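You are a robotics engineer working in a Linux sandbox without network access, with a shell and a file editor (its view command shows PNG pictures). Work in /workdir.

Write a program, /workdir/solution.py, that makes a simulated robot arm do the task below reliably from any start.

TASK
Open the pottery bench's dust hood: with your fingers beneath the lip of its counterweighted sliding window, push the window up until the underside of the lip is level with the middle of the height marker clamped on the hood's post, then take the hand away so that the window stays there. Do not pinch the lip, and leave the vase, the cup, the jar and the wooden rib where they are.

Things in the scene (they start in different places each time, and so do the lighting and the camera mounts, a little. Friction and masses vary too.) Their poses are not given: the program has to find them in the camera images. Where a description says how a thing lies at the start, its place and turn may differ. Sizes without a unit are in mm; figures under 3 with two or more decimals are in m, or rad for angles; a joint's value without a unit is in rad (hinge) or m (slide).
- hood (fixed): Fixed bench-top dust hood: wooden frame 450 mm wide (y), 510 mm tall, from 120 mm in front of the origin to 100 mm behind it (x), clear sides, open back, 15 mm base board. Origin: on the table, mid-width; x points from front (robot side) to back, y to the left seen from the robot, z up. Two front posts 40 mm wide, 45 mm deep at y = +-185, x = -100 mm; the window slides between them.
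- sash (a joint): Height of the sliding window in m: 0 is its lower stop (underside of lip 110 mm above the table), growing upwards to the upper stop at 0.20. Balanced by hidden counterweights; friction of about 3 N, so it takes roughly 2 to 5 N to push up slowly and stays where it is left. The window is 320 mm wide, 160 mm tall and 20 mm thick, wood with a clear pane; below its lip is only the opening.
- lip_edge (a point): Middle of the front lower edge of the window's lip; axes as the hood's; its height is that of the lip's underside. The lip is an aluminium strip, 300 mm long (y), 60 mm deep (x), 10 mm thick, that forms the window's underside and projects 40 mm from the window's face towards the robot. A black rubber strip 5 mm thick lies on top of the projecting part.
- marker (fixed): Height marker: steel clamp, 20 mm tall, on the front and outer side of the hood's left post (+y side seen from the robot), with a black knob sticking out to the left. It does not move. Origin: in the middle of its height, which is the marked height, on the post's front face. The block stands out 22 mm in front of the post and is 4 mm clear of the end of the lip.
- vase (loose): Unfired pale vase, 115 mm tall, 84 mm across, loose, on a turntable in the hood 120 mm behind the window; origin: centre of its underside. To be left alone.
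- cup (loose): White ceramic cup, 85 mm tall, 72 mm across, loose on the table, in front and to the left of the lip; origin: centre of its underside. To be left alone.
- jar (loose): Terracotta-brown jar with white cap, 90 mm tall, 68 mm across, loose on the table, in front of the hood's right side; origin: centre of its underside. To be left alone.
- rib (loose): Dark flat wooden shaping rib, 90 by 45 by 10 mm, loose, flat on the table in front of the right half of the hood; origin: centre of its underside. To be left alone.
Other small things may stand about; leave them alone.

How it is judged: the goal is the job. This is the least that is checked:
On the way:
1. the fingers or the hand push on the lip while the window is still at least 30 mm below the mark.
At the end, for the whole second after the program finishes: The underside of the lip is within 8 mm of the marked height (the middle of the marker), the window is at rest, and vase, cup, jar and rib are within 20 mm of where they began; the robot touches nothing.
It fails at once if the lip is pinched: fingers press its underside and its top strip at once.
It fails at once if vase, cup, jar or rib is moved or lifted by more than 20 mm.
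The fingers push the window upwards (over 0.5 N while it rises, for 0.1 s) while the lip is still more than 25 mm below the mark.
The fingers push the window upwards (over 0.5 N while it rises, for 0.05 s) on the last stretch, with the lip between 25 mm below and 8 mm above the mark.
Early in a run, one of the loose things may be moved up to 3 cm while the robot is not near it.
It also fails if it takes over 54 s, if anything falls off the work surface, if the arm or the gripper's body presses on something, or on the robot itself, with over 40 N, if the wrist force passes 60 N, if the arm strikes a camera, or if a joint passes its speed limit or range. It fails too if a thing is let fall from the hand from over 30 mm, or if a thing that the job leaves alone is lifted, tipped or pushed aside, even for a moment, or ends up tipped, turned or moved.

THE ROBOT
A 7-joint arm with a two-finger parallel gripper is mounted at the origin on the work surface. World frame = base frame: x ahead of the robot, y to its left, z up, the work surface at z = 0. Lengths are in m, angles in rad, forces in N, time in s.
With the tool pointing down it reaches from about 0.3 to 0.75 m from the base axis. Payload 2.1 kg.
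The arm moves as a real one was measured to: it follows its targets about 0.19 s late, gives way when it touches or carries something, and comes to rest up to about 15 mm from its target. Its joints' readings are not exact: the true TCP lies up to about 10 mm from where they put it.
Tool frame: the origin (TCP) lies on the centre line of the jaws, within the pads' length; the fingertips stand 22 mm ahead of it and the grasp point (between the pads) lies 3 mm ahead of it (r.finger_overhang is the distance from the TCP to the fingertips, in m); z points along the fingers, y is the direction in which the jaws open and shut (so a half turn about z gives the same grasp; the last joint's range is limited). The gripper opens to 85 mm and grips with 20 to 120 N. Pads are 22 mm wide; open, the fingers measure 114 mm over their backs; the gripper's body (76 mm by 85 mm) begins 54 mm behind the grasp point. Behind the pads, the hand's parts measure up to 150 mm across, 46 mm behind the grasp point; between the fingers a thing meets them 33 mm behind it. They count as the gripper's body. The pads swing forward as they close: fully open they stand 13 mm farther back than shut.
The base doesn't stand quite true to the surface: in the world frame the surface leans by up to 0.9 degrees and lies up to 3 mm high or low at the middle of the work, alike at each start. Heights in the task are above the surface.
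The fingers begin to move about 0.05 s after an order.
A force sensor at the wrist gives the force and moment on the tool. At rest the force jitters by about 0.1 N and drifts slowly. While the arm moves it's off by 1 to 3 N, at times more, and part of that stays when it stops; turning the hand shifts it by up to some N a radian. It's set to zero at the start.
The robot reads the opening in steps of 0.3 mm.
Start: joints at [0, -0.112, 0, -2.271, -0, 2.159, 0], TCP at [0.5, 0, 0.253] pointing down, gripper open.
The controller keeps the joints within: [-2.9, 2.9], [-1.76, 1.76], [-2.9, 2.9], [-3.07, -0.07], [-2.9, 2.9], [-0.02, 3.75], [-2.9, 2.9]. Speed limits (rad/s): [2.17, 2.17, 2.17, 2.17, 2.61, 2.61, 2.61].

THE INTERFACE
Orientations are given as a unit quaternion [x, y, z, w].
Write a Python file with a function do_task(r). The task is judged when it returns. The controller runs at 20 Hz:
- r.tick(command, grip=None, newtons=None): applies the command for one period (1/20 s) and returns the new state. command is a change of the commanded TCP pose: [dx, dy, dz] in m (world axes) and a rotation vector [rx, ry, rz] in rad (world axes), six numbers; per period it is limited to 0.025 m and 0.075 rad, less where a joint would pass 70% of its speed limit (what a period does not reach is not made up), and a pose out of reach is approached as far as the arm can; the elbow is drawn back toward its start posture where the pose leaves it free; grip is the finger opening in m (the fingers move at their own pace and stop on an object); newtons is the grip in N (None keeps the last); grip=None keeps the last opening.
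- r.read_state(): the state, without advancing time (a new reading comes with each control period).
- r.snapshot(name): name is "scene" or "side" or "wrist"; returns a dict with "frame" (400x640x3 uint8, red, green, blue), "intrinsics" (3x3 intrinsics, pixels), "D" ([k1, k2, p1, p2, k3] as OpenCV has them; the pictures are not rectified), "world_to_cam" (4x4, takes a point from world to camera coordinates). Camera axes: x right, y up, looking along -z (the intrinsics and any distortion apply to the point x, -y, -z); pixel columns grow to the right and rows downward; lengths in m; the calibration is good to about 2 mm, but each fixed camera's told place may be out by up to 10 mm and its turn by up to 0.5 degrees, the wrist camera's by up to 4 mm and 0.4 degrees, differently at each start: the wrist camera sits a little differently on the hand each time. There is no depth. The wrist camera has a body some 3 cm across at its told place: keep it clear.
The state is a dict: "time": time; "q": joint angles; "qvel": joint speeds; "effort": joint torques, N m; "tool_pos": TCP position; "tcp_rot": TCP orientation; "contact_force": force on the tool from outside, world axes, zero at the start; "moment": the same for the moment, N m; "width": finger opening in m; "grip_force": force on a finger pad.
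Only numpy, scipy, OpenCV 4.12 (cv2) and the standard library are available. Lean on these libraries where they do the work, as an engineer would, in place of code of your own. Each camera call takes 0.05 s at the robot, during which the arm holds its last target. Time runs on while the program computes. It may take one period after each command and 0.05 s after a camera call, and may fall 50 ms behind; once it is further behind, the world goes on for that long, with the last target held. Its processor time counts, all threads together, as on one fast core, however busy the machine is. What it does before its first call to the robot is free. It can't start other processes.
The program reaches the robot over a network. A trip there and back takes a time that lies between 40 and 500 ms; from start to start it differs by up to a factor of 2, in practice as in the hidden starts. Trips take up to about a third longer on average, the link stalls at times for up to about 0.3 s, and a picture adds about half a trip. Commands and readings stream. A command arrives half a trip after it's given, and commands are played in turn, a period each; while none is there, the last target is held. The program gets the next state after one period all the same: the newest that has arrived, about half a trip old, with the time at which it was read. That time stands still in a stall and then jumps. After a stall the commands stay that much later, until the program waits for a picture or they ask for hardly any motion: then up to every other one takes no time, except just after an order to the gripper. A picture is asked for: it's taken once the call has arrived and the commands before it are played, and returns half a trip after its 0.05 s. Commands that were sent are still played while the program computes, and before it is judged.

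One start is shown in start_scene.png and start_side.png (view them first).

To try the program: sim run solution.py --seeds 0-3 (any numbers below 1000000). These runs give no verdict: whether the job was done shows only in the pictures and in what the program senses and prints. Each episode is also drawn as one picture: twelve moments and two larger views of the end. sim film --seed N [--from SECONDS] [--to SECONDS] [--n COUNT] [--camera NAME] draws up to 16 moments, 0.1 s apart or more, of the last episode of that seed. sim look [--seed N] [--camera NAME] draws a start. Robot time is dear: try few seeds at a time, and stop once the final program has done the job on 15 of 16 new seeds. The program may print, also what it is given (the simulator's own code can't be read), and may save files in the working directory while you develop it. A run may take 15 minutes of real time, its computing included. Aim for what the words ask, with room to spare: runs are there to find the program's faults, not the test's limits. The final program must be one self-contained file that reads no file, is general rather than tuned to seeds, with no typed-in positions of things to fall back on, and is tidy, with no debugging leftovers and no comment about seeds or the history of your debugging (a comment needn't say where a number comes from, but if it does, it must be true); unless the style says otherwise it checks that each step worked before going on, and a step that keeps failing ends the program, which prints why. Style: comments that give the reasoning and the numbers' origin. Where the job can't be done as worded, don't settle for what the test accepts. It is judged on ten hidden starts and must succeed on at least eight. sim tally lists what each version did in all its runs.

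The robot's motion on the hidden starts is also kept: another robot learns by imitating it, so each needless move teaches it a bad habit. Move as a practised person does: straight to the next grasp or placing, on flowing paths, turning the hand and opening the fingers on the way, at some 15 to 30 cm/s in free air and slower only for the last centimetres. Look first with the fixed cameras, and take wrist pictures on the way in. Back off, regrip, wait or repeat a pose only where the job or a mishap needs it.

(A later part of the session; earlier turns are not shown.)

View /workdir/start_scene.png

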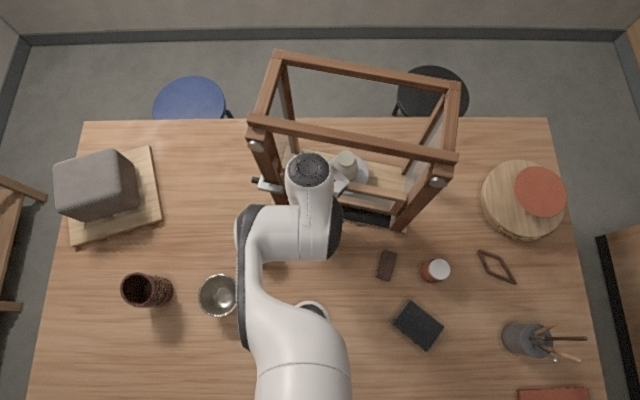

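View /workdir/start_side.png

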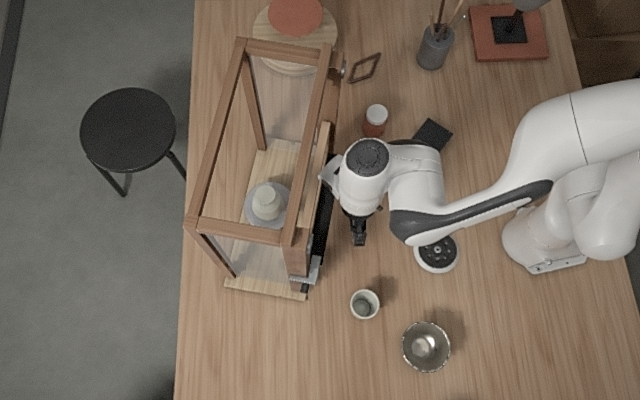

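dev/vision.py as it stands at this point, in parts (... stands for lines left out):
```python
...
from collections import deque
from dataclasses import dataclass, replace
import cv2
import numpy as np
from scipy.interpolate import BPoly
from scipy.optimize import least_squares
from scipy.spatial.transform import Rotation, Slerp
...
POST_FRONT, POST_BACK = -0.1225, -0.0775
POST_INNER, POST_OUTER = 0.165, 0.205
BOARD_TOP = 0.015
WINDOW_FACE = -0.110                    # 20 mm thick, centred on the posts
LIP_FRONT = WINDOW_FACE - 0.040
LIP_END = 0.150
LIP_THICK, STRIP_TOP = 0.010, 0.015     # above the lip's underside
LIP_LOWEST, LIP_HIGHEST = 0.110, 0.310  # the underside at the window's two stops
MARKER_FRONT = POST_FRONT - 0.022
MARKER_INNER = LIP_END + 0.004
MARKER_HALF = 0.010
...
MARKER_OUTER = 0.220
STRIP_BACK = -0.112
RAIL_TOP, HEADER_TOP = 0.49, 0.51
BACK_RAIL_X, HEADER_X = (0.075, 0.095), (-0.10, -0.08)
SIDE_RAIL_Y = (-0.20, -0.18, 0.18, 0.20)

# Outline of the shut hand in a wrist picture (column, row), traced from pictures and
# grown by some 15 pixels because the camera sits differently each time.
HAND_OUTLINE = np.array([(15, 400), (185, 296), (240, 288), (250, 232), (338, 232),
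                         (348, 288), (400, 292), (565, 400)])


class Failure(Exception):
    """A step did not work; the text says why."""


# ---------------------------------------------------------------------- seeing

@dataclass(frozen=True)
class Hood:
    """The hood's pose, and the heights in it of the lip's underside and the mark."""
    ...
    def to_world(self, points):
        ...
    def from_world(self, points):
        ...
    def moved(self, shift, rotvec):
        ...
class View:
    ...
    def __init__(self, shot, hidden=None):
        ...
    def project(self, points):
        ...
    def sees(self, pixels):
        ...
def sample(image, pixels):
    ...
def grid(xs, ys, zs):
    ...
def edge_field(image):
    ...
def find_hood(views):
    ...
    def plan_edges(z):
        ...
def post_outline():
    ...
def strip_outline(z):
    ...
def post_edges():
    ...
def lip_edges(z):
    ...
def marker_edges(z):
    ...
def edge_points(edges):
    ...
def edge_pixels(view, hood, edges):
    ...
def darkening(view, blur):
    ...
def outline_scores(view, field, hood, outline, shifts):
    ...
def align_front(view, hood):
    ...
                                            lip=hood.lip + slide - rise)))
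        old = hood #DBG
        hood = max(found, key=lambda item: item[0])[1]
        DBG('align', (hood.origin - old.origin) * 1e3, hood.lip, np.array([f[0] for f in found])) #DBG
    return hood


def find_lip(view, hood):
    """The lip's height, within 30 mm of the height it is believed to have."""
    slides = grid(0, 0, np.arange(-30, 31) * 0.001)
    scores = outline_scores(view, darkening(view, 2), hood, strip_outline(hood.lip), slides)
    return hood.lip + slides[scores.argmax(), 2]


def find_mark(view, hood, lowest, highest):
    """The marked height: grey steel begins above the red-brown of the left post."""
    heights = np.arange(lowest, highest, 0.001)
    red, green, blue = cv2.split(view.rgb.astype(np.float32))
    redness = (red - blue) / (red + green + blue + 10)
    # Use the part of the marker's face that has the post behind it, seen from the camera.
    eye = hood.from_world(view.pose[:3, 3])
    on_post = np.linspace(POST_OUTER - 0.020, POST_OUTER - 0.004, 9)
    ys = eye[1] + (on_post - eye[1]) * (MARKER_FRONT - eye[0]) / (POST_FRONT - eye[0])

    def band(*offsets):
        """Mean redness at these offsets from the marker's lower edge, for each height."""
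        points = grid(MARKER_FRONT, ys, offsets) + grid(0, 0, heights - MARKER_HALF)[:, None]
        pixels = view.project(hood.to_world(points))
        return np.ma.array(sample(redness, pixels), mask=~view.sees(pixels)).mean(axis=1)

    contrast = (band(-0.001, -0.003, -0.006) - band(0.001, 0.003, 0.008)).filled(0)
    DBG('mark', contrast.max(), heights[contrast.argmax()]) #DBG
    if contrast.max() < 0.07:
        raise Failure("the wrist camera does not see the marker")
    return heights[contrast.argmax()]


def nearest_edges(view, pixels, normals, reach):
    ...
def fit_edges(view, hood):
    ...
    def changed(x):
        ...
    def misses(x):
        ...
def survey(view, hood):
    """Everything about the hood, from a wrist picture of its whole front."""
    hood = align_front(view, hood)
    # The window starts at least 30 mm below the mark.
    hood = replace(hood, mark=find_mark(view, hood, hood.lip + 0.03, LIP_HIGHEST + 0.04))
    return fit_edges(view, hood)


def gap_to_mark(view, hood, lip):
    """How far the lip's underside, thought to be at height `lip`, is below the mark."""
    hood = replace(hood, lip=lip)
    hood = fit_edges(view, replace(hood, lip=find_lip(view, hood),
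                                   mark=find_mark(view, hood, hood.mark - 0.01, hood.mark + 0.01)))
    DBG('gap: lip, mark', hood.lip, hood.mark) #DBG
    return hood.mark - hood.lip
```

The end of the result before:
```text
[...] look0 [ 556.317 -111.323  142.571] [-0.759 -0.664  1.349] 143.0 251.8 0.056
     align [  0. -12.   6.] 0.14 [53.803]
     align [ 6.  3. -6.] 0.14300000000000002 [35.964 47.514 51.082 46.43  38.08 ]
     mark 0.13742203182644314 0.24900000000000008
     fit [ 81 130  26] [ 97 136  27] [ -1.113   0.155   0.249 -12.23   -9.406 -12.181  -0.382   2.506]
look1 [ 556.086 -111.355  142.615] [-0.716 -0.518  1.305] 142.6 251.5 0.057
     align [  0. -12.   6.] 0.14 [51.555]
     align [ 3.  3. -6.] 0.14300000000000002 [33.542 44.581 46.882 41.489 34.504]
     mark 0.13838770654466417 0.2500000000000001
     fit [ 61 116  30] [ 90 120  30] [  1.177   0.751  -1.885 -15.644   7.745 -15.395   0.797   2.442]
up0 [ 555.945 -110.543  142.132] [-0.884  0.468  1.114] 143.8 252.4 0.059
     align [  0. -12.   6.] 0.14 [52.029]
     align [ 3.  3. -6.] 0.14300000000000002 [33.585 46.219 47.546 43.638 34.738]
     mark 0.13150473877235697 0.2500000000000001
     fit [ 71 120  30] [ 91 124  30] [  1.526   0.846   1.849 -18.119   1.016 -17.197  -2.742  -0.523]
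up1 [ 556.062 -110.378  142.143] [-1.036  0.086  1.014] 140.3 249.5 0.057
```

```bash
cd /workdir; python3 - <<'E'
s=open('dev/vision.py').read()
def rep(a,b):
    global s
    assert s.count(a)==1,a
    s=s.replace(a,b)
def sect(a,b,t):
    global s
    s=s[:s.index(a)]+t+(s[s.index(b):] if b else '')
rep('''

class Failure''','''
PERIOD = 0.05
LAG = 0.30  # s from a command to its showing in the readings, from logged moves
# Where the lip's edge should ride, in tool axes: on the upper side of the 22 mm wide
# pads, 24 mm from their tips. That is about as far from slipping off as from the links.
PUSH_POINT = np.array([0.011, 0.0, -0.002])
FORCE_LIMIT = 25.0  # N: the window takes 2 to 5, and 40 are allowed
TOLERANCE = 0.005   # of the 8 mm allowed; the rest is left for the measurement's error
TRIES = 3


class Failure''')
sect('def find_lip','def find_mark','''def find_lip(view, hood, lowest, highest):
    """The height of the lip's underside in a hood whose pose is known."""
    heights = np.arange(lowest, highest, 0.001)
    scores = outline_scores(view, darkening(view, 2), hood, strip_outline(lowest),
                            hood.turn.apply(grid(0, 0, heights - lowest)))
    return heights[scores.argmax()]


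''')
sect('def gap_to_mark',None,'''def gap_to_mark(view, hood, expected):
    """How far the lip's underside is below the mark, both seen in one wrist picture.

    The hand hides much of a raised lip, so it is sought near the expected height first,
    and along its whole travel only if it is not there.
    """
    hood = replace(hood, mark=find_mark(view, hood, hood.mark - 0.012, hood.mark + 0.012))

    def fitted(lowest, highest):
        return fit_edges(view, replace(hood, lip=find_lip(view, hood, lowest, highest)))

    try:
        seen = fitted(expected - 0.02, expected + 0.02)
    except Failure:
        seen = fitted(LIP_LOWEST - 0.02, LIP_HIGHEST + 0.02)
    DBG('gap', (seen.mark - seen.lip) * 1e3, 'expected', (hood.mark - expected) * 1e3) #DBG
    return seen.mark - seen.lip


# ---------------------------------------------------------------------- moving

class Arm:
    """Leads the push point on the fingers along paths, and takes the pictures."""

    def __init__(self, robot):
        self.robot = robot
        self.state = robot.read_state()
        self.sent = np.array(self.state["tool_pos"], float)  # the commanded TCP
        self.point, self.turn = self.measured()              # the wanted pose
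        self.trim = np.zeros(3)
        self.history = deque([np.r_[self.state["time"], self.sent]], maxlen=40)
        # With the arm at rest, note where the TCP is in the wrist camera's axes. Then a
        # picture taken on the move also tells where the hand was at that very moment.
        tool = np.eye(4)
        tool[:3, :3], tool[:3, 3] = self.turn.as_matrix(), self.sent
        self.tool_in_camera = np.asarray(robot.snapshot("wrist")["world_to_cam"]) @ tool

    def measured(self):
        """The push point and the hand's orientation by the latest readings."""
        turn = Rotation.from_quat(self.state["tcp_rot"])
        return self.state["tool_pos"] + turn.apply(PUSH_POINT), turn

    def pose_in(self, view):
        """The push point and the hand's orientation when a wrist picture was taken."""
        tool = view.pose @ self.tool_in_camera
        return tool[:3] @ np.r_[PUSH_POINT, 1], Rotation.from_matrix(tool[:3, :3])

    def look(self, camera="wrist"):
        shot = self.robot.snapshot(camera)
        self.state = self.robot.read_state()
        self.history.append(np.r_[self.state["time"], self.sent])
        return View(shot, HAND_OUTLINE if camera == "wrist" else None)

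    def sent_before(self, seconds):
        """The TCP position that was commanded that long ago."""
        times, *axes = np.transpose(self.history)
        return np.array([np.interp(self.state["time"] - seconds, times, a) for a in axes])

    def update_trim(self):
        """Learn how far friction and load keep the arm from its targets, to make up for it."""
        error = self.sent_before(LAG) - self.state["tool_pos"] - self.trim
        # Along the way of travel an offset can't be told from a change of lag, so above
        # about 2 cm/s only the part across it counts.
        velocity = (self.sent_before(LAG - 0.1) - self.sent_before(LAG + 0.1)) / 0.2
        error -= velocity * (error @ velocity) / (velocity @ velocity + 0.02 ** 2)
        self.trim = np.clip(self.trim + 0.15 * error, -0.03, 0.03)  # twice the stated 15 mm

    def step(self, point, turn, guarded=True):
        """Command a pose for one period, with the fingers shut."""
        target = point - turn.apply(PUSH_POINT) + self.trim
        change = np.r_[target - self.sent, (turn * self.turn.inv()).as_rotvec()]
        self.state = self.robot.tick(change, grip=0.0, newtons=20)
        self.sent, self.point, self.turn = target, point, turn
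        self.history.append(np.r_[self.state["time"], target])
        LOG(self) #DBG
        force = np.linalg.norm(self.state["contact_force"])
        if guarded and force > FORCE_LIMIT:
            raise Failure(f"the hand met {force:.0f} N of resistance")

    def follow(self, poses, guarded=True):
        for point, turn in poses:
            self.update_trim()
            self.step(point, turn, guarded)


def curve(controls, speed, end_speed=0.0):
    """Points one period apart on a Bezier curve; speed(point) is the speed limit there."""
    acceleration = 0.6  # m/s^2: gentle, lest the window run on when the hand slows
    points = BPoly(np.array(controls, float)[:, None], [0, 1])(np.linspace(0, 1, 100))
    lengths = np.r_[0, np.linalg.norm(np.diff(points, axis=0), axis=1).cumsum()]
    point, done, pace = points[0], 0.0, 0.0
    while done < lengths[-1]:
        braking = np.sqrt(end_speed ** 2 + acceleration * (lengths[-1] - done))  # at half of it
        pace = min(speed(point), pace + acceleration * PERIOD, braking)
        done += pace * PERIOD
        point = np.array([np.interp(done, lengths, axis) for axis in points.T])
        yield point


def hand_pose(hood, place):
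    """The world pose of the hand with its push point at a place in hood axes.

    The fingers stay in the arm's own vertical plane: the wrist is almost straight here,
    and turning them out of that plane would swing the elbow wide. They lie as flat as
    joint 6 permits: the formula is a linear fit, from the arm's kinematics, of the pitch
    that holds it at 3.64 of its 3.75 rad. Below 42 degrees joint 4 would near its stop.
    The hand is rolled so that the sides of both pads meet the lip's edge.
    """
    point = hood.to_world(place)
    reach = np.hypot(*point[:2])
    pitch = np.radians(max(42.0, 49.7 - 59 * (reach - 0.585) - 94 * (point[2] - 0.11)))
    fingers = np.r_[np.cos(pitch) * point[:2] / reach, -np.sin(pitch)]
    upper = np.cross(fingers, hood.turn.apply((0, 1, 0)))
    upper /= np.linalg.norm(upper)
    return point, Rotation.from_matrix(np.c_[upper, np.cross(fingers, upper), fingers])


def carried_height(hood, point, turn):
    """The height at which the sloping fingers, in this world pose, hold the lip's edge."""
    x, _, z = hood.from_world(point)
    upper = (hood.turn.inv() * turn).apply((1, 0, 0))
    return z + (x - LIP_FRONT) * upper[0] / upper[2]


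def choose_lane(hood):
    """Where along the lip to push, so that the marker shows beside the hand.

    That is 60 mm left of the middle if the arm faces the hood squarely, and further right
    if it points towards the marker. The limits keep the hand clear of marker, cup and jar.
    """
    x, y, _ = hood.turn.inv().apply(hood.to_world((LIP_FRONT, 0.06, 0)))
    return float(np.clip(0.06 - 0.15 * np.arctan2(y, x), -0.05, 0.09))


# ---------------------------------------------------------------------- the job

def tip_and_survey(arm, hood, attempt):
    """Tip the hand forward while moving over to the lane, and survey the hood from there."""
    lane = choose_lane(hood)
    lip = hood.to_world((LIP_FRONT, lane, 0))[:2]
    reach = np.linalg.norm(lip)
    # Keep the present reach, but at least 50 mm off the lip. From 0.275 m up, the camera
    # sees the post as high as the window can go; a further try looks from a little higher.
    stand = min(np.linalg.norm(arm.point[:2]), reach - 0.05)
    point, turn = hand_pose(hood, hood.from_world(np.r_[lip * stand / reach,
                                                        0.275 + 0.015 * attempt]))
    start, turns = arm.point, Slerp([0, 1], Rotation.concatenate([arm.turn, turn]))
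    # 0.7 rad/s on average keeps the joints under the controller's speed cap.
    seconds = max(0.4, (turn * arm.turn.inv()).magnitude() / 0.7,
                  np.linalg.norm(point - start) / 0.18)
    shares = np.sin(np.linspace(0, np.pi / 2, round(seconds / PERIOD) + 1)[1:]) ** 2
    arm.follow((start + share * (point - start), turns(share)) for share in shares)
    return survey(arm.look(), hood)


def reach_under(arm, hood, lane):
    """Sweep down in front of the lip and in beneath it, 15 mm short of touching."""
    start = hood.from_world(arm.point)
    under = np.array([LIP_FRONT, lane, hood.lip - 0.015])
    # The fingertips lead the push point by some 15 mm; this keeps them 20 mm off the lip.
    path = [start, under + (-0.06, 0, 0.03), under + (-0.045, 0, 0), under]
    arm.follow(hand_pose(hood, place) for place in curve(path, lambda _: 0.22))
    for _ in range(round(2.0 / PERIOD)):
        if abs(hood.from_world(arm.measured()[0])[0] - LIP_FRONT) < 0.005:
            return
        arm.follow([hand_pose(hood, under)])
    raise Failure("the fingers did not get in beneath the lip")


def push_up(arm, hood, lane):
    """Take up the lip softly, carry it to just below the mark, look, and close the gap."""
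    start = hood.from_world(arm.point)
    # 15 mm short: more than the camera's mount and the arm's give can be out together.
    place = np.array([LIP_FRONT, lane, max(hood.mark - 0.015, start[2])])
    rise = curve([start, place], lambda p: 0.06 if p[2] < hood.lip + 0.005 else 0.15, 0.04)
    arm.follow(hand_pose(hood, p) for p in rise)

    view = arm.look()
    height = carried_height(hood, *arm.pose_in(view))
    goal = height + gap_to_mark(view, hood, height)
    DBG('goal - mark', (goal - hood.mark) * 1e3) #DBG
    if abs(goal - hood.mark) > 0.015:
        raise Failure("the window did not rise with the fingers")

    # Only ever go up, since the fingers can't pull the window back: each period, ask for a
    # part of what is missing once the commands still on their way have taken effect.
    for _ in range(round(4.0 / PERIOD)):
        missing = goal - carried_height(hood, *arm.measured())
        if missing < 0.0015:
            return
        under_way = arm.sent[2] - arm.sent_before(LAG)[2]
        place[2] += np.clip(0.25 * (missing - under_way), 0, 0.05 * PERIOD)
        arm.step(*hand_pose(hood, place))
    raise Failure("the window stuck short of the mark")


def draw_back(arm, hood):
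    """Drop away from the lip and back out until the fingertips are 30 mm clear of it."""
    start = hood.from_world(arm.point)
    path = [start, start + (-0.015, 0, -0.012), (LIP_FRONT - 0.05, start[1], start[2] - 0.005)]
    # Unguarded: this is also the way out when the force has become too high.
    arm.follow((hand_pose(hood, place) for place in curve(path, lambda _: 0.15)), guarded=False)


def with_retries(step):
    """The result of step(attempt), which gets a few tries."""
    for attempt in range(TRIES - 1):
        try:
            return step(attempt)
        except Failure as why:
            print(f"Trying again: {why}.")
    return step(TRIES - 1)


def open_window(arm):
    """Do the job and return the gap that is left between lip and mark."""
    rough = with_retries(lambda _: find_hood([arm.look("scene"), arm.look("side")]))
    hood = with_retries(lambda attempt: tip_and_survey(arm, rough, attempt))
    lane = choose_lane(hood)
    KEEP(hood, lane) #DBG
    for _ in range(TRIES):
        try:
            reach_under(arm, hood, lane)
            push_up(arm, hood, lane)
        except Failure as why:
            print(f"Backing off: {why}.")
        left_at = carried_height(hood, *arm.measured())
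        draw_back(arm, hood)
        gap = with_retries(lambda _: gap_to_mark(arm.look(), hood, left_at))
        if abs(gap) <= TOLERANCE:
            return gap
        if gap < 0:
            raise Failure(f"the window went {-1000 * gap:.0f} mm past the mark")
        hood = replace(hood, lip=hood.mark - gap)
    raise Failure(f"after {TRIES} pushes the lip is still {1000 * gap:.0f} mm below the mark")


def do_task(r):
    cv2.setNumThreads(1)  # all threads' time counts, and more of them only add overhead
    try:
        gap = open_window(Arm(r))
        print(f"Done: the lip's underside is {-1000 * gap:+.1f} mm from the mark.")
    except Failure as why:
        print(f"Stopped: {why}.")
''')
open('dev/src.py','w').write(s)
E
cat > dev/build.py <<'E'
import sys
s=open('/workdir/dev/src.py').read()
open('/workdir/solution.py','w').write(''.join(l for l in s.splitlines(True) if '#DBG' not in l))
open('/workdir/dev/dbg.py','w').write(s+'''
import pickle,sys as _s
np.set_printoptions(precision=1,suppress=True,linewidth=200)
REC=dict(log=[],shots=[],msg=[])
def DBG(*a):
    REC['msg'].append(a)
    if a[0] in('gap','goal - mark'):print(*[round(x,1) if isinstance(x,float) else x for x in a])
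def LOG(a):
    f=_s._getframe(2)
    if f.f_code.co_name=='follow':f=f.f_back
    REC['log'].append((f.f_code.co_name,a.point.copy(),a.turn.as_quat(),a.trim.copy(),a.state))
def KEEP(h,l):
    REC['hood']=(h.origin,h.turn.as_quat(),h.lip,h.mark);print('hood',h.origin*1e3,h.turn.as_euler('xyz',degrees=True),'lip %.0f mark %.0f lane %.0f'%(h.lip*1e3,h.mark*1e3,l*1e3))
_do=do_task
class W:
    def __init__(s,r):s.r=r;s.tick=r.tick;s.read_state=r.read_state
    def snapshot(s,n):
        x=s.r.snapshot(n);REC['shots'].append((n,x,s.r.read_state()));return x
def do_task(r):
    w=W(r)
    try:
        _do(w)
        for i in range(10):r.tick(np.zeros(6))
        w.snapshot('wrist');w.snapshot('scene')
    finally:
        k=int(abs([x for n,x,_ in REC['shots'] if n=='scene'][0]['world_to_cam'][0][3])*1e6);print('rec',k)
        pickle.dump(REC,open('rec_%d.pkl'%k,'wb'))
''')
E
cat > dev/an.py <<'E'
import sys;sys.path.insert(0,'dev')
from dbg import *
for k in sys.argv[1:]:
    d=pickle.load(open(f'dev/rec_{k}.pkl','rb'));o,q,l,m=d['hood'];h=Hood(o,Rotation.from_quat(q),l,m);print(k,l,m)
    for i,(n,p,q,tr,s) in enumerate(d['log']):
        if i%2 or (n[0]=='t' and i%4):continue
        Q=Rotation.from_quat(s['tcp_rot']);c=s['tool_pos']+Q.apply(PUSH_POINT);z=[LIP_FRONT,0,l]
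        print('%.2f %s'%(s['time'],n[:5]),(h.from_world(p)-z)*1e3,(h.from_world(c)-z)*1e3,'h-m %.1f'%((carried_height(h,c,Q)-m)*1e3),'tr',tr*1e3,'F',s['contact_force'],'q %.2f %.2f %.2f %.2f'%tuple(s['q'][2:6]))
E
python3 dev/build.py; sim run dev/dbg.py --seeds 0-1; mv rec_*.pkl dev/; python3 dev/an.py 33233 87017
```

```text
seed 0: ran (11.77 s, 0.13 s of it while the program computed)
  peaks (forces smoothed over 0.04 s; joint_speed as a share of its limit): {'wrist_N': 7.76, 'joint_speed': 0.63}
  printed:
    hood [751.7  -3.2  14.2] [ -0.4  -0.4 -13. ] lip 125 mark 249 lane 5
    Backing off: the wrist camera does not see the marker.
    gap 17.3 expected 34.2
    gap 17.3 expected 24.3
    goal - mark -7.9
    gap -0.7 expected 7.8
    Done: the lip's underside is +0.7 mm from the mark.
    rec 33233
seed 1: ran (11.48 s, 0.14 s of it while the program computed)
  peaks (forces smoothed over 0.04 s; joint_speed as a share of its limit): {'wrist_N': 6.44, 'joint_speed': 0.62}
  printed:
    hood [721.5  58.5  11.8] [-0.4 -0.7 10.9] lip 126 mark 267 lane 65
    Backing off: the wrist camera does not see the marker.
    gap 19.4 expected 36.0
    gap 15.8 expected 23.6
    goal - mark -8.9
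    gap 3.2 expected 10.0
    Done: the lip's underside is -3.2 mm from the mark.
    rec 87017
seed 0 drawn, picture: /workdir/pics/film_7_0.png
seed 1 drawn, picture: /workdir/pics/film_7_1.png
2 run
33233 0.12483066355919216 0.24889466703153615
0.58 tip_a [-83.1 -52.3 118.4] [-83.1 -52.4 118.3] h-m 21845.4 tr [-0.  0. -0.] F [-0.1  0.  -0.2] q 0.00 -2.27 -0.00 2.16
0.80 tip_a [-84.  -49.1 120.3] [-83.1 -52.4 118.3] h-m 21453.2 tr [-0.  0. -0.] F [-0.1  0.1  0.2] q 0.00 -2.27 -0.00 2.16
0.97 tip_a [-85.7 -42.5 124.2] [-78.1 -51.3 119.3] h-m -3962.4 tr [-0.7  0.1 -0.1] F [-0.7 -0.3 -0.3] q 0.00 -2.27 0.00 2.19
1.19 tip_a [-87.9 -34.2 129.2] [-66.1 -46.6 119.3] h-m -432.7 tr [-5.6  0.7  0.1] F [ 1.  -0.3 -0.2] q 0.00 -2.36 0.01 2.36
1.39 tip_a [-89.9 -26.5 133.8] [-65.4 -37.6 123.6] h-m -179.1 tr [-12.4   0.2   0.7] F [ 0.6  0.8 -0.3] q 0.00 -2.52 0.04 2.64
1.59 tip_a [-91.2 -21.4 136.8] [-77.1 -29.  130.5] h-m -116.3 tr [-15.9  -0.8   0.3] F [-0.4  1.   0.7] q 0.01 -2.71 0.08 2.97
2.08 reach [-91.2 -19.9 136.1] [-103.8  -24.1  134.9] h-m -89.9 tr [-14.7  -0.6   0.6] F [-0.2  0.1 -0.6] q -0.01 -2.93 0.12 3.41
2.17 reach [-89.3 -18.5 129. ] [-103.4  -24.5  135.6] h-m -88.4 tr [-11.6  -0.2   1.2] F [-0.2  0.1 -0.1] q -0.01 -2.93 0.12 3.41
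2.28 reach [-85.9 -15.9 116.2] [-103.1  -24.9  136. ] h-m -87.5 tr [-9.5  0.2  1.5] F [0.  0.3 0.1] q -0.01 -2.93 0.13 3.41
2.38 reach [-80.9 -12.4  97.7] [-102.5  -24.6  136. ] h-m -86.1 tr [-8.4  0.4  1.9] F [-0.4 -0.3  0.3] q -0.02 -2.93 0.13 3.42
2.48 reach [-74.9  -8.5  76.9] [-101.3  -23.8  132.7] h-m -87.3 tr [-7.4  0.6  2.5] F [-0.6  0.3  0.9] q -0.03 -2.93 0.13 3.45
2.58 reach [-68.3  -4.8  56.2] [-99.  -21.6 122.3] h-m -94.9 tr [-5.9  0.8  3.2] F [-0.8 -0.2  1.4] q -0.06 -2.93 0.11 3.50
2.67 reach [-60.7  -1.5  35.8] [-96.1 -18.4 107.2] h-m -108.9 tr [-4.1  0.9  3.9] F [-0.2  0.3 -0. ] q -0.08 -2.92 0.09 3.55
2.78 reach [-51.5   1.4  16.5] [-90.3 -14.   85.1] h-m -130.3 tr [-2.1  1.   4.6] F [ 1.1  0.2 -1.8] q -0.09 -2.89 0.06 3.58
2.88 reach [-40.7   3.3   1.3] [-82.8  -9.9  66.7] h-m -145.5 tr [-0.5  1.   5.3] F [ 0.1 -0.8  0.1] q -0.10 -2.85 0.04 3.59
2.97 reach [-28.6   4.3  -8.6] [-73.6  -5.6  48.9] h-m -157.4 tr [0.4 1.1 5.7] F [0.4 0.5 1. ] q -0.10 -2.81 0.02 3.59
3.08 reach [-16.9   4.6 -13.1] [-61.2  -0.6  29.7] h-m -165.8 tr [0.4 1.  5.6] F [0.  1.8 0.9] q -0.10 -2.75 0.00 3.60
3.17 reach [ -7.8   4.6 -14.7] [-48.    2.2  15. ] h-m -166.6 tr [-0.3  1.   5. ] F [-0.3  0.1 -1.3] q -0.10 -2.70 -0.01 3.60
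3.27 reach [ -1.8   4.6 -15. ] [-34.2   3.    4.3] h-m -160.9 tr [-1.2  1.2  3.7] F [0.8 0.  0.2] q -0.10 -2.65 -0.01 3.60
3.37 reach [ -0.    4.6 -15. ] [-22.4   2.5  -2.1] h-m -152.9 tr [-1.8  1.8  2.1] F [ 0.3 -1.  -0.5] q -0.10 -2.61 -0.02 3.61
3.48 reach [ -0.    4.6 -15. ] [-11.8   1.8  -6.7] h-m -144.6 tr [-1.9  2.4  0.9] F [ 0.5  0.1 -0.6] q -0.10 -2.58 -0.02 3.62
3.57 reach [ -0.    4.6 -15. ] [-6.2  1.7 -9.3] h-m -140.6 tr [-1.7  2.9  0.4] F [ 0.5 -1.1 -0.2] q -0.10 -2.56 -0.02 3.62
3.67 push_ [ -0.    4.6 -13.5] [ -3.9   2.7 -11.6] h-m -140.2 tr [-1.1  3.1  0.4] F [ 0.1 -0.2 -0.3] q -0.10 -2.55 -0.02 3.63
3.77 push_ [-0.   4.6 -7.5] [ -3.7   4.2 -13.3] h-m -141.7 tr [-0.3  2.9  0.1] F [ 0.1 -0.2  0.1] q -0.09 -2.55 -0.02 3.63
3.88 push_ [-0.   4.6 -1.5] [ -3.8   5.4 -13.6] h-m -142.1 tr [ 0.4  2.6 -0.1] F [ 0.2  0.1 -0.2] q -0.09 -2.55 -0.02 3.63
3.98 push_ [-0.   4.6  4.5] [ -2.7   6.2 -11.9] h-m -139.1 tr [ 0.8  2.3 -0.4] F [-0.2 -0.  -0.2] q -0.09 -2.55 -0.02 3.64
4.08 push_ [-0.   4.6 12. ] [-0.7  6.8 -8.9] h-m -133.7 tr [ 0.8  1.9 -0.4] F [ 0.2 -0.6  0. ] q -0.09 -2.54 -0.02 3.65
4.17 push_ [-0.   4.6 25.5] [-0.1  6.8 -7.9] h-m -132.0 tr [ 0.5  1.6 -0.3] F [-2.4 -0.2 -2. ] q -0.09 -2.54 -0.02 3.65
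4.27 push_ [-0.   4.6 40.5] [-0.   6.8 -7.4] h-m -131.5 tr [0.2 1.4 0. ] F [-2.8 -0.  -3.6] q -0.08 -2.54 -0.02 3.65
4.37 push_ [ 0.   4.6 55.5] [ 0.1  6.9 -3.9] h-m -127.9 tr [0.2 1.2 0.3] F [-4.1  0.3 -5.4] q -0.08 -2.55 -0.02 3.65
4.48 push_ [-0.   4.6 70.5] [0.1 6.9 6.2] h-m -117.8 tr [0.3 0.9 0.4] F [-4.   0.5 -5.6] q -0.08 -2.56 -0.02 3.66
4.58 push_ [-0.   4.6 85.1] [ 0.1  7.  17.9] h-m -106.0 tr [0.3 0.5 0.5] F [-5.   0.2 -6. ] q -0.08 -2.57 -0.02 3.66
4.68 push_ [-0.   4.6 96.9] [ 0.1  7.1 34. ] h-m -89.9 tr [0.2 0.2 0.6] F [-6.4 -1.9 -4.1] q -0.08 -2.58 -0.02 3.64
4.78 push_ [ -0.    4.6 105.5] [ 0.1  7.  47.6] h-m -76.4 tr [ 0.  -0.1  0.7] F [-6.9 -0.9 -4.5] q -0.08 -2.59 -0.02 3.61
4.87 push_ [ -0.    4.6 109.1] [ 0.1  7.1 61.5] h-m -62.4 tr [-0.  -0.4  0.9] F [-5.5 -0.5 -4.1] q -0.08 -2.59 -0.02 3.58
5.18 draw_ [ -3.7   4.6 106.5] [-0.1  7.  96.8] h-m -27.3 tr [-0.  -0.8  1.5] F [-4.1 -0.7 -2.6] q -0.08 -2.60 -0.02 3.50
5.28 draw_ [-13.5   4.6 102.9] [-0.1  7.  99.5] h-m -24.6 tr [-0.1 -1.3  3.8] F [-3.4  0.  -2.3] q -0.08 -2.60 -0.02 3.50
5.38 draw_ [-27.5   4.6 101.5] [-0.3  7.  99.7] h-m -24.6 tr [-0.2 -1.7  5.6] F [-0.6  0.3 -1.5] q -0.08 -2.60 -0.02 3.50
5.47 draw_ [-38.3   4.6 102.2] [ -1.2   7.  100. ] h-m -25.2 tr [-0.6 -1.9  6.7] F [ 0.7 -0.2  0. ] q -0.08 -2.61 -0.02 3.50
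5.58 draw_ [-45.8   4.6 103.3] [ -7.    7.3 100.5] h-m -30.3 tr [-0.7 -2.2  7. ] F [ 0.4 -0.1  0.5] q -0.07 -2.62 -0.02 3.51
5.67 draw_ [-49.9   4.6 104. ] [-14.9   7.6 101.1] h-m -37.4 tr [-0.9 -2.6  6.7] F [1.2 0.1 0.8] q -0.07 -2.65 -0.02 3.51
5.95 reach [-50.7   4.6 105.4] [-39.5   6.5 105.9] h-m -56.7 tr [-1.3 -2.9  6.1] F [0.5 0.  0.6] q -0.06 -2.72 -0.02 3.51
6.06 reach [-50.7   4.6 108.2] [-42.7   5.6 107.3] h-m -58.4 tr [-2.6 -2.8  5.5] F [-0.   0.2  0.1] q -0.06 -2.73 -0.02 3.51
6.16 reach [-39.4   4.6 100.9] [-43.8   5.2 107.9] h-m -58.8 tr [-4.  -2.6  4.8] F [-0.   0.1 -0. ] q -0.06 -2.74 -0.02 3.51
6.26 reach [-25.6   4.6  95.3] [-44.5   5.2 109. ] h-m -58.2 tr [-4.8 -2.4  4.1] F [-0.5 -0.1  0.3] q -0.06 -2.74 -0.02 3.51
6.37 reach [-14.2   4.6  92.8] [-44.1   4.2 108.5] h-m -58.5 tr [-5.7 -2.3  3.9] F [-0.6  0.   0.3] q -0.06 -2.74 -0.02 3.51
6.45 reach [-5.8  4.6 91.9] [-42.1   2.6 106.6] h-m -58.6 tr [-5.9 -2.   3.6] F [-0.7  0.4  0. ] q -0.06 -2.73 -0.02 3.51
6.56 reach [-0.8  4.6 91.7] [-35.    1.1 103.4] h-m -54.9 tr [-5.9 -1.3  3.2] F [-2.  -1.3 -0.1] q -0.06 -2.71 -0.02 3.51
6.66 reach [-0.   4.6 91.7] [-26.    0.5 100.8] h-m -48.7 tr [-5.9 -0.5  2.2] F [ 1.4 -0.  -0. ] q -0.06 -2.69 -0.02 3.51
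6.77 reach [-0.   4.6 91.7] [-16.8   0.9  98.6] h-m -41.9 tr [-5.8  0.   1.1] F [ 0.3 -0.5 -0.2] q -0.06 -2.66 -0.02 3.51
6.85 reach [-0.   4.6 91.7] [-11.9   1.7  96.8] h-m -38.8 tr [-5.4  0.1  0.5] F [ 1.2 -0.3  0.7] q -0.06 -2.64 -0.02 3.51
6.96 reach [-0.   4.6 91.7] [-8.8  2.6 94.6] h-m -38.0 tr [-4.1 -0.3  0.4] F [-0.  -0.1  0.3] q -0.06 -2.63 -0.02 3.52
7.05 reach [-0.   4.6 91.7] [-7.9  3.  93.1] h-m -38.7 tr [-2.2 -0.5  0.3] F [ 0.1 -0.3  0.2] q -0.06 -2.63 -0.02 3.52
7.16 reach [-0.   4.6 91.7] [-7.4  3.2 92.2] h-m -39.2 tr [-1.  -0.4  0.3] F [-0.   0.5  0.5] q -0.06 -2.63 -0.02 3.52
7.26 reach [-0.   4.6 91.7] [-6.4  3.5 92.3] h-m -38.0 tr [-0.2 -0.4  0.2] F [-0.2  0.3 -0.1] q -0.06 -2.62 -0.02 3.52
7.37 reach [-0.   4.6 91.7] [-4.9  3.8 92.8] h-m -36.1 tr [ 0.3 -0.4  0.1] F [0.1 0.1 0.1] q -0.06 -2.62 -0.02 3.52
7.47 push_ [-0.   4.6 96.2] [-3.8  4.1 93. ] h-m -34.7 tr [ 0.8 -0.5 -0.2] F [-0.1  0.1  0. ] q -0.06 -2.62 -0.02 3.52
7.55 push_ [ -0.    4.6 102.2] [-3.   4.3 93. ] h-m -34.0 tr [ 1.3 -0.6 -0.4] F [0.3 0.2 0. ] q -0.05 -2.61 -0.02 3.52
7.67 push_ [ -0.    4.6 108.2] [-1.9  4.5 93.9] h-m -32.0 tr [ 1.7 -0.6 -0.6] F [-0.4  0.2 -0.7] q -0.05 -2.61 -0.02 3.52
7.93 push_ [ -0.    4.6 111.6] [ 1.5  5.3 98.5] h-m -24.2 tr [ 1.8 -0.7 -0.8] F [-2.3  0.  -2.1] q -0.05 -2.60 -0.02 3.52
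8.04 push_ [ -0.    4.6 116.6] [ 1.5  5.3 98.4] h-m -24.2 tr [ 1.8 -0.7 -0.8] F [-2.5 -0.  -2.1] q -0.05 -2.60 -0.02 3.52
8.14 push_ [ -0.    4.6 120.4] [ 1.5  5.3 98.5] h-m -24.1 tr [ 1.8 -0.7 -0.8] F [-0.9 -0.1 -3. ] q -0.05 -2.60 -0.02 3.51
8.24 push_ [ -0.    4.6 122.5] [ 1.5  5.3 99.5] h-m -23.1 tr [ 1.8 -0.7 -0.8] F [-1.1 -0.1 -3.1] q -0.05 -2.60 -0.02 3.51
8.32 push_ [ -0.    4.6 124.8] [  1.5   5.3 101.6] h-m -21.0 tr [ 1.8 -0.7 -0.8] F [-1.2 -1.  -3. ] q -0.05 -2.60 -0.02 3.50
8.43 push_ [ -0.    4.6 126.8] [  1.5   5.3 105.3] h-m -17.4 tr [ 1.8 -0.7 -0.8] F [-1.7 -0.5 -3.1] q -0.05 -2.60 -0.02 3.49
8.55 push_ [ -0.    4.6 127.9] [  1.4   5.3 109.2] h-m -13.5 tr [ 1.8 -0.7 -0.8] F [-1.  -0.3 -3.3] q -0.05 -2.60 -0.01 3.48
8.65 push_ [ -0.    4.6 128. ] [  1.4   5.3 111.9] h-m -10.8 tr [ 1.8 -0.7 -0.8] F [-1.  -1.  -3.5] q -0.05 -2.60 -0.01 3.47
8.74 push_ [ -0.    4.6 128. ] [  1.4   5.3 113.9] h-m -8.8 tr [ 1.8 -0.7 -0.8] F [-0.7 -0.1 -2.6] q -0.05 -2.60 -0.01 3.47
8.84 draw_ [ -3.7   4.6 125.5] [  1.4   5.3 115.2] h-m -7.4 tr [ 1.4 -0.7  1.9] F [-1.5 -0.  -2.9] q -0.04 -2.60 -0.01 3.47
8.95 draw_ [-13.5   4.6 121.8] [  1.4   5.3 115.8] h-m -6.8 tr [ 1.1 -0.8  4.5] F [-1.8 -0.2 -2.8] q -0.04 -2.60 -0.01 3.46
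9.05 draw_ [-27.5   4.6 120.4] [  1.4   5.3 116.1] h-m -6.6 tr [ 0.9 -0.8  6.4] F [-1.3 -1.  -2.8] q -0.04 -2.60 -0.01 3.46
9.13 draw_ [-38.3   4.6 121.1] [  0.6   5.6 116.7] h-m -6.8 tr [ 0.7 -0.9  7.7] F [ 0.6 -0.7 -0.3] q -0.04 -2.60 -0.01 3.46
9.24 draw_ [-45.8   4.6 122.2] [ -4.4   7.3 119.3] h-m -9.0 tr [ 0.5 -1.2  8.3] F [ 0.9  0.1 -0.4] q -0.04 -2.62 -0.01 3.46
9.34 draw_ [-49.9   4.6 123. ] [-13.6   8.5 121.9] h-m -15.1 tr [ 0.3 -1.8  7.7] F [ 0.9  0.4 -0.1] q -0.03 -2.64 -0.01 3.46
87017 0.1259405406179958 0.2670510643390475
0.46 tip_a [-64.3 -19.2 120.8] [-64.3 -19.6 120.8] h-m 5360.8 tr [-0.  0. -0.] F [-0.1 -0.1 -0.2] q -0.00 -2.27 0.00 2.16
0.66 tip_a [-63.6 -10.3 122.8] [-64.2 -19.6 120.8] h-m 5598.9 tr [-0.  0. -0.] F [-0.2  0.  -0.7] q 0.00 -2.27 0.00 2.16
0.85 tip_a [-62.1   8.1 126.8] [-53.9 -18.4 121.5] h-m -1123.9 tr [-1.7 -0.1 -0.2] F [ 0.1 -1.  -0.2] q 0.00 -2.29 0.00 2.24
1.05 tip_a [-60.3  31.1 131.8] [-43.   -3.  122.4] h-m -226.6 tr [-8.3 -0.7  0.5] F [-0.4 -0.5  1.3] q 0.02 -2.41 0.01 2.45
1.24 tip_a [-58.6  52.6 136.5] [-43.3  22.5 128.4] h-m -113.7 tr [-14.7  -2.5   1.3] F [-0.2  0.1  0. ] q 0.03 -2.59 0.04 2.74
1.45 tip_a [-57.5  66.7 139.6] [-54.5  48.9 135.9] h-m -81.3 tr [-17.7  -3.6   1.1] F [ 1.1  1.4 -0.5] q 0.03 -2.79 0.07 3.07
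1.89 reach [-57.3  70.1 138.9] [-71.7  70.3 140.2] h-m -69.3 tr [-15.   -3.3   1.2] F [-0.5  0.1  0.1] q -0.01 -2.94 0.08 3.40
1.99 reach [-57.4  69.8 131.4] [-71.4  70.1 140.9] h-m -67.9 tr [-11.7  -2.8   1.1] F [-0.1  0.2 -0. ] q -0.01 -2.94 0.08 3.40
2.10 reach [-57.5  69.2 117.9] [-70.9  69.4 141.3] h-m -66.6 tr [-9.3 -2.2  1. ] F [-0.2  0.2  0.5] q -0.02 -2.94 0.08 3.41
2.19 reach [-57.4  68.5  98.4] [-69.8  68.6 139.5] h-m -66.6 tr [-8.  -1.6  1.2] F [0.3 1.  0.4] q -0.03 -2.94 0.08 3.43
2.30 reach [-56.7  67.7  76.4] [-68.2  67.4 131.3] h-m -72.4 tr [-6.8 -1.   1.7] F [0.8 0.5 1.6] q -0.04 -2.94 0.08 3.48
2.39 reach [-54.9  66.9  54.5] [-68.4  66.6 116.1] h-m -89.1 tr [-5.2 -0.2  2. ] F [0.6 0.7 2. ] q -0.06 -2.94 0.07 3.52
2.49 reach [-51.5  66.2  32.8] [-70.2  65.9  93.6] h-m -117.6 tr [-3.2  0.6  2.2] F [ 0.1  0.8 -0.1] q -0.08 -2.94 0.06 3.55
2.60 reach [-45.4  65.6  12.9] [-69.5  65.4  69.7] h-m -146.3 tr [-0.9  1.4  2.4] F [-1.4  0.9  0.6] q -0.09 -2.92 0.04 3.56
2.70 reach [-36.   65.2  -2. ] [-65.3  65.3  49.5] h-m -166.7 tr [1.1 2.1 2.7] F [-0.5 -1.4  1.1] q -0.09 -2.89 0.02 3.57
2.79 reach [-24.2  65.1 -10.5] [-58.2  65.8  32.6] h-m -178.9 tr [2.2 2.4 3. ] F [-0.8 -0.1  1.6] q -0.10 -2.86 0.01 3.58
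2.89 reach [-13.4  65.  -13.9] [-47.4  66.6  16.9] h-m -183.7 tr [2.2 2.2 3. ] F [-0.8  0.8 -0.1] q -0.10 -2.81 -0.00 3.58
3.00 reach [ -5.3  65.  -14.9] [-33.1  66.7   4.3] h-m -179.1 tr [1.3 1.7 2.2] F [-1.  -0.2 -0.7] q -0.10 -2.76 -0.01 3.59
3.10 reach [ -0.5  65.  -15. ] [-20.5  65.9  -3.2] h-m -170.3 tr [0.2 1.2 0.8] F [ 0.3 -0.  -0.7] q -0.10 -2.72 -0.01 3.60
3.19 reach [  0.  65. -15.] [-11.3  64.9  -7.6] h-m -163.0 tr [-0.3  1.2 -0.5] F [ 1.  -0.  -1.1] q -0.09 -2.69 -0.02 3.61
3.30 reach [  0.  65. -15.] [ -4.6  64.  -11.2] h-m -158.1 tr [-0.5  1.4 -1.1] F [ 0.2  0.3 -0.4] q -0.09 -2.66 -0.02 3.61
3.39 push_ [ -0.   65.  -10.5] [ -2.4  63.7 -13.6] h-m -157.7 tr [-0.4  1.8 -1. ] F [ 0.2 -0.2 -0.1] q -0.09 -2.66 -0.02 3.62
3.50 push_ [ 0.  65.  -4.5] [ -1.8  64.1 -14.9] h-m -158.2 tr [ 0.   2.  -0.8] F [-0.1  0.3 -0.6] q -0.09 -2.65 -0.02 3.63
3.59 push_ [-0.  65.   1.5] [ -0.9  64.7 -13.5] h-m -155.7 tr [ 0.3  2.2 -0.9] F [-0.2  0.2 -0.8] q -0.08 -2.65 -0.02 3.63
3.69 push_ [ 0.  65.   7.5] [  0.6  65.2 -11.1] h-m -151.5 tr [ 0.2  2.1 -1.1] F [-0.6 -0.1 -0.8] q -0.08 -2.65 -0.02 3.64
3.79 push_ [-0. 65. 18.] [ 1.7 65.4 -8.5] h-m -147.7 tr [-0.2  1.9 -1. ] F [-1.9 -0.1 -2.5] q -0.08 -2.65 -0.02 3.64
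3.89 push_ [-0. 65. 33.] [ 1.7 65.5 -7.6] h-m -146.7 tr [-0.6  1.7 -0.8] F [-2.  -0.2 -4.2] q -0.08 -2.65 -0.02 3.64
4.00 push_ [-0. 65. 48.] [ 1.8 65.5 -3.7] h-m -142.7 tr [-0.8  1.7 -0.6] F [-2.4 -0.2 -6.1] q -0.08 -2.66 -0.02 3.64
4.10 push_ [-0. 65. 63.] [ 2.  65.5  5. ] h-m -133.9 tr [-1.   1.6 -0.4] F [-2.7 -0.4 -6. ] q -0.08 -2.67 -0.02 3.65
4.19 push_ [-0. 65. 78.] [ 2.2 65.6 16.5] h-m -122.3 tr [-1.2  1.5 -0.4] F [-3.1 -1.3 -5.9] q -0.08 -2.68 -0.02 3.65
4.30 push_ [-0. 65. 93.] [ 2.4 65.7 32.6] h-m -106.0 tr [-1.6  1.3 -0.3] F [-1.6 -0.8 -6. ] q -0.08 -2.69 -0.02 3.65
4.40 push_ [ -0.   65.  106.9] [ 2.6 65.8 48.8] h-m -89.7 tr [-1.9  1.1 -0.2] F [-3.1 -0.5 -3.6] q -0.08 -2.70 -0.02 3.65
4.49 push_ [ -0.   65.  117.5] [ 2.7 65.8 62.8] h-m -75.7 tr [-2.3  1.  -0.1] F [-3.3  0.1 -4.5] q -0.08 -2.71 -0.01 3.62
4.59 push_ [ -0.   65.  124.9] [ 2.8 65.8 77.5] h-m -60.9 tr [-2.6  0.8 -0.1] F [-2.8 -1.7 -4.3] q -0.07 -2.72 -0.01 3.58
4.83 draw_ [ -1.2  65.  125.2] [  3.   65.8 107.6] h-m -30.7 tr [-3.   0.6  0. ] F [-0.9 -0.2 -3.8] q -0.06 -2.72 0.01 3.51
4.93 draw_ [ -7.8  65.  121.7] [  3.   65.9 115.3] h-m -23.1 tr [-3.4  0.4  0.4] F [-0.4 -0.5 -2.9] q -0.06 -2.72 0.01 3.50
5.03 draw_ [-20.9  65.  118.8] [  2.4  66.  117.4] h-m -21.5 tr [-3.9  0.1  2. ] F [ 0.  -0.4 -1. ] q -0.06 -2.73 0.01 3.50
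5.12 draw_ [-33.3  65.  118.8] [ -0.2  66.4 117.7] h-m -23.6 tr [-4.2 -0.1  3.7] F [ 1.  -0.1  0.6] q -0.06 -2.73 0.01 3.50
5.22 draw_ [-42.5  65.  119.8] [ -7.2  66.9 116.4] h-m -31.5 tr [-4.4 -0.5  4.5] F [0.8 1.2 0. ] q -0.06 -2.75 0.01 3.50
5.33 draw_ [-48.3  65.  120.8] [-17.8  67.  115.6] h-m -42.3 tr [-4.4 -0.9  4.7] F [-1.  -0.2  0.2] q -0.05 -2.79 0.01 3.50
5.42 draw_ [-50.   65.  121.1] [-28.5  66.8 117. ] h-m -51.1 tr [-4.3 -1.2  4.8] F [-0.4 -0.3 -1.2] q -0.05 -2.82 0.01 3.50
5.66 reach [-52.5  65.  124.9] [-44.4  66.2 122.9] h-m -59.5 tr [-4.6 -1.4  4.3] F [-0.3 -0.1  0. ] q -0.05 -2.87 0.01 3.50
5.75 reach [-45.4  65.  119.6] [-46.4  66.2 124.2] h-m -59.8 tr [-5.2 -1.8  3.7] F [-0.1  0.8 -0.3] q -0.05 -2.88 0.01 3.50
5.87 reach [-31.9  65.  112.5] [-47.4  66.  125.6] h-m -59.1 tr [-5.8 -2.1  3. ] F [-0.3 -0.1  0.4] q -0.05 -2.88 0.01 3.50
5.97 reach [-19.3  65.  108.7] [-47.4  66.  124.5] h-m -60.4 tr [-6.2 -2.3  2.5] F [-1.4 -0.  -0. ] q -0.05 -2.88 0.01 3.50
6.07 reach [ -9.4  65.  107.1] [-44.7  65.9 121.4] h-m -61.4 tr [-6.3 -2.5  2.6] F [-0.4 -0.7  1. ] q -0.05 -2.87 0.01 3.50
6.17 reach [ -2.8  65.  106.7] [-37.4  65.5 118.1] h-m -58.1 tr [-6.4 -2.6  2.4] F [-0.3 -0.1 -0.1] q -0.05 -2.85 0.01 3.50
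6.27 reach [  0.   65.  106.7] [-27.9  64.9 115.2] h-m -52.1 tr [-6.6 -2.6  1.8] F [-0.2  0.2  0.8] q -0.05 -2.82 0.01 3.51
6.36 reach [  0.   65.  106.7] [-19.4  64.4 113. ] h-m -46.4 tr [-6.7 -2.5  0.8] F [-0.   0.6 -0.4] q -0.05 -2.79 0.01 3.51
6.47 reach [  0.   65.  106.7] [-12.5  64.  110.8] h-m -42.1 tr [-6.6 -2.3  0. ] F [ 0.4  0.2 -0.4] q -0.05 -2.77 0.01 3.51
6.57 reach [  0.   65.  106.7] [ -9.6  63.9 108.7] h-m -41.6 tr [-5.8 -2.   0.1] F [-0.   0.5  0.1] q -0.05 -2.76 0.01 3.51
6.66 reach [  0.   65.  106.7] [ -8.9  63.8 107.2] h-m -42.3 tr [-3.8 -1.4  0.3] F [-0.3 -0.1 -0.1] q -0.05 -2.76 0.01 3.52
6.76 reach [  0.   65.  106.7] [ -8.4  63.8 106.5] h-m -42.6 tr [-2.2 -0.9  0.3] F [-0.2  0.1  0.1] q -0.05 -2.76 0.01 3.52
6.87 reach [  0.   65.  106.7] [ -7.2  63.8 107. ] h-m -40.9 tr [-1.3 -0.6  0.3] F [ 0.1  0.4 -0.1] q -0.05 -2.75 0.01 3.52
6.97 reach [  0.   65.  106.7] [ -5.7  63.7 107.7] h-m -38.8 tr [-0.9 -0.3  0.1] F [-0.5  0.4  0.5] q -0.05 -2.75 0.01 3.52
7.07 reach [  0.   65.  106.7] [ -4.5  63.7 108. ] h-m -37.3 tr [-0.4 -0.  -0.2] F [ 0.1 -0.1  0. ] q -0.05 -2.75 0.01 3.52
7.17 push_ [  0.   65.  111.2] [ -3.6  63.6 107.8] h-m -36.7 tr [ 0.1  0.3 -0.4] F [-0.3  0.2 -0.1] q -0.05 -2.74 0.01 3.52
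7.27 push_ [  0.   65.  117.2] [ -3.   63.6 107.7] h-m -36.2 tr [ 0.6  0.6 -0.5] F [-0.2 -0.3 -0.4] q -0.05 -2.74 0.01 3.52
7.36 push_ [  0.   65.  123.2] [ -1.8  63.7 109.1] h-m -33.7 tr [ 0.9  0.9 -0.7] F [-1.3 -0.2  0.3] q -0.05 -2.74 0.01 3.52
7.47 push_ [ -0.   65.  126.1] [  0.9  64.3 112.4] h-m -27.9 tr [ 0.9  1.1 -1. ] F [ 0.2 -0.4  0.6] q -0.05 -2.73 0.01 3.52
7.69 push_ [ -0.   65.  129.2] [  3.2  65.1 117.2] h-m -21.0 tr [ 0.9  1.1 -1. ] F [-0.2 -0.5 -2.3] q -0.05 -2.73 0.01 3.51
7.78 push_ [ -0.   65.  132.9] [  3.1  65.1 117.3] h-m -21.0 tr [ 0.9  1.1 -1. ] F [-0.  -0.6 -2.2] q -0.05 -2.73 0.01 3.51
7.88 push_ [  0.   65.  135.2] [  2.8  65.2 117.6] h-m -20.9 tr [ 0.9  1.1 -1. ] F [ 0.1 -0.2 -3.3] q -0.04 -2.73 0.01 3.50
7.99 push_ [ -0.   65.  136.9] [  2.3  65.3 118.4] h-m -20.6 tr [ 0.9  1.1 -1. ] F [ 0.1 -0.2 -3.2] q -0.04 -2.73 0.01 3.49
8.09 push_ [  0.  65. 139.] [  2.   65.3 120. ] h-m -19.2 tr [ 0.9  1.1 -1. ] F [-0.1 -0.1 -3.5] q -0.04 -2.73 0.01 3.48
8.18 push_ [  0.   65.  141.1] [  1.9  65.4 121.8] h-m -17.6 tr [ 0.9  1.1 -1. ] F [ 0.2 -0.2 -3.8] q -0.04 -2.73 0.01 3.48
8.29 push_ [ -0.   65.  142.3] [  1.8  65.4 123.9] h-m -15.6 tr [ 0.9  1.1 -1. ] F [-0.5 -0.  -3.3] q -0.04 -2.72 0.01 3.47
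8.38 push_ [ -0.   65.  142.9] [  1.8  65.4 125.7] h-m -13.7 tr [ 0.9  1.1 -1. ] F [-0.2 -0.4 -3.1] q -0.03 -2.72 0.01 3.46
8.47 push_ [  0.   65.  143.3] [  1.8  65.4 127.4] h-m -12.1 tr [ 0.9  1.1 -1. ] F [ 0.2 -0.1 -4. ] q -0.03 -2.72 0.01 3.46
8.59 push_ [  0.   65.  143.6] [  1.8  65.4 129. ] h-m -10.4 tr [ 0.9  1.1 -1. ] F [ 0.  -0.  -3.6] q -0.03 -2.72 0.01 3.45
8.68 draw_ [ -1.2  65.  142.8] [  1.8  65.4 129.8] h-m -9.6 tr [0.6 1.  0.8] F [ 0.1 -0.2 -3.6] q -0.03 -2.72 0.01 3.45
8.79 draw_ [ -7.8  65.  139.2] [  1.8  65.4 130.3] h-m -9.1 tr [0.2 0.8 3.7] F [ 0.1 -0.1 -3.5] q -0.03 -2.72 0.01 3.45
8.89 draw_ [-20.9  65.  136.3] [  1.7  65.4 130.8] h-m -8.7 tr [-0.1  0.7  6. ] F [-0.1 -0.4 -3.9] q -0.03 -2.72 0.01 3.45
8.98 draw_ [-33.3  65.  136.3] [  0.7  65.5 131.7] h-m -8.7 tr [-0.1  0.7  7.4] F [ 0.2  0.  -1.2] q -0.03 -2.73 0.01 3.45
9.09 draw_ [-42.5  65.  137.3] [ -4.2  65.7 135.1] h-m -9.9 tr [-0.1  0.6  8.4] F [ 0.3 -0.  -0.5] q -0.02 -2.74 0.01 3.45
9.18 draw_ [-48.3  65.  138.3] [-12.1  65.8 138.3] h-m -13.9 tr [-0.1  0.5  8. ] F [0.3 0.4 0.4] q -0.02 -2.77 0.01 3.45
9.28 draw_ [-50.   65.  138.7] [-22.3  66.  141.6] h-m -19.6 tr [-0.2  0.3  6.5] F [0.3 0.3 0.5] q -0.02 -2.80 0.01 3.45
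```

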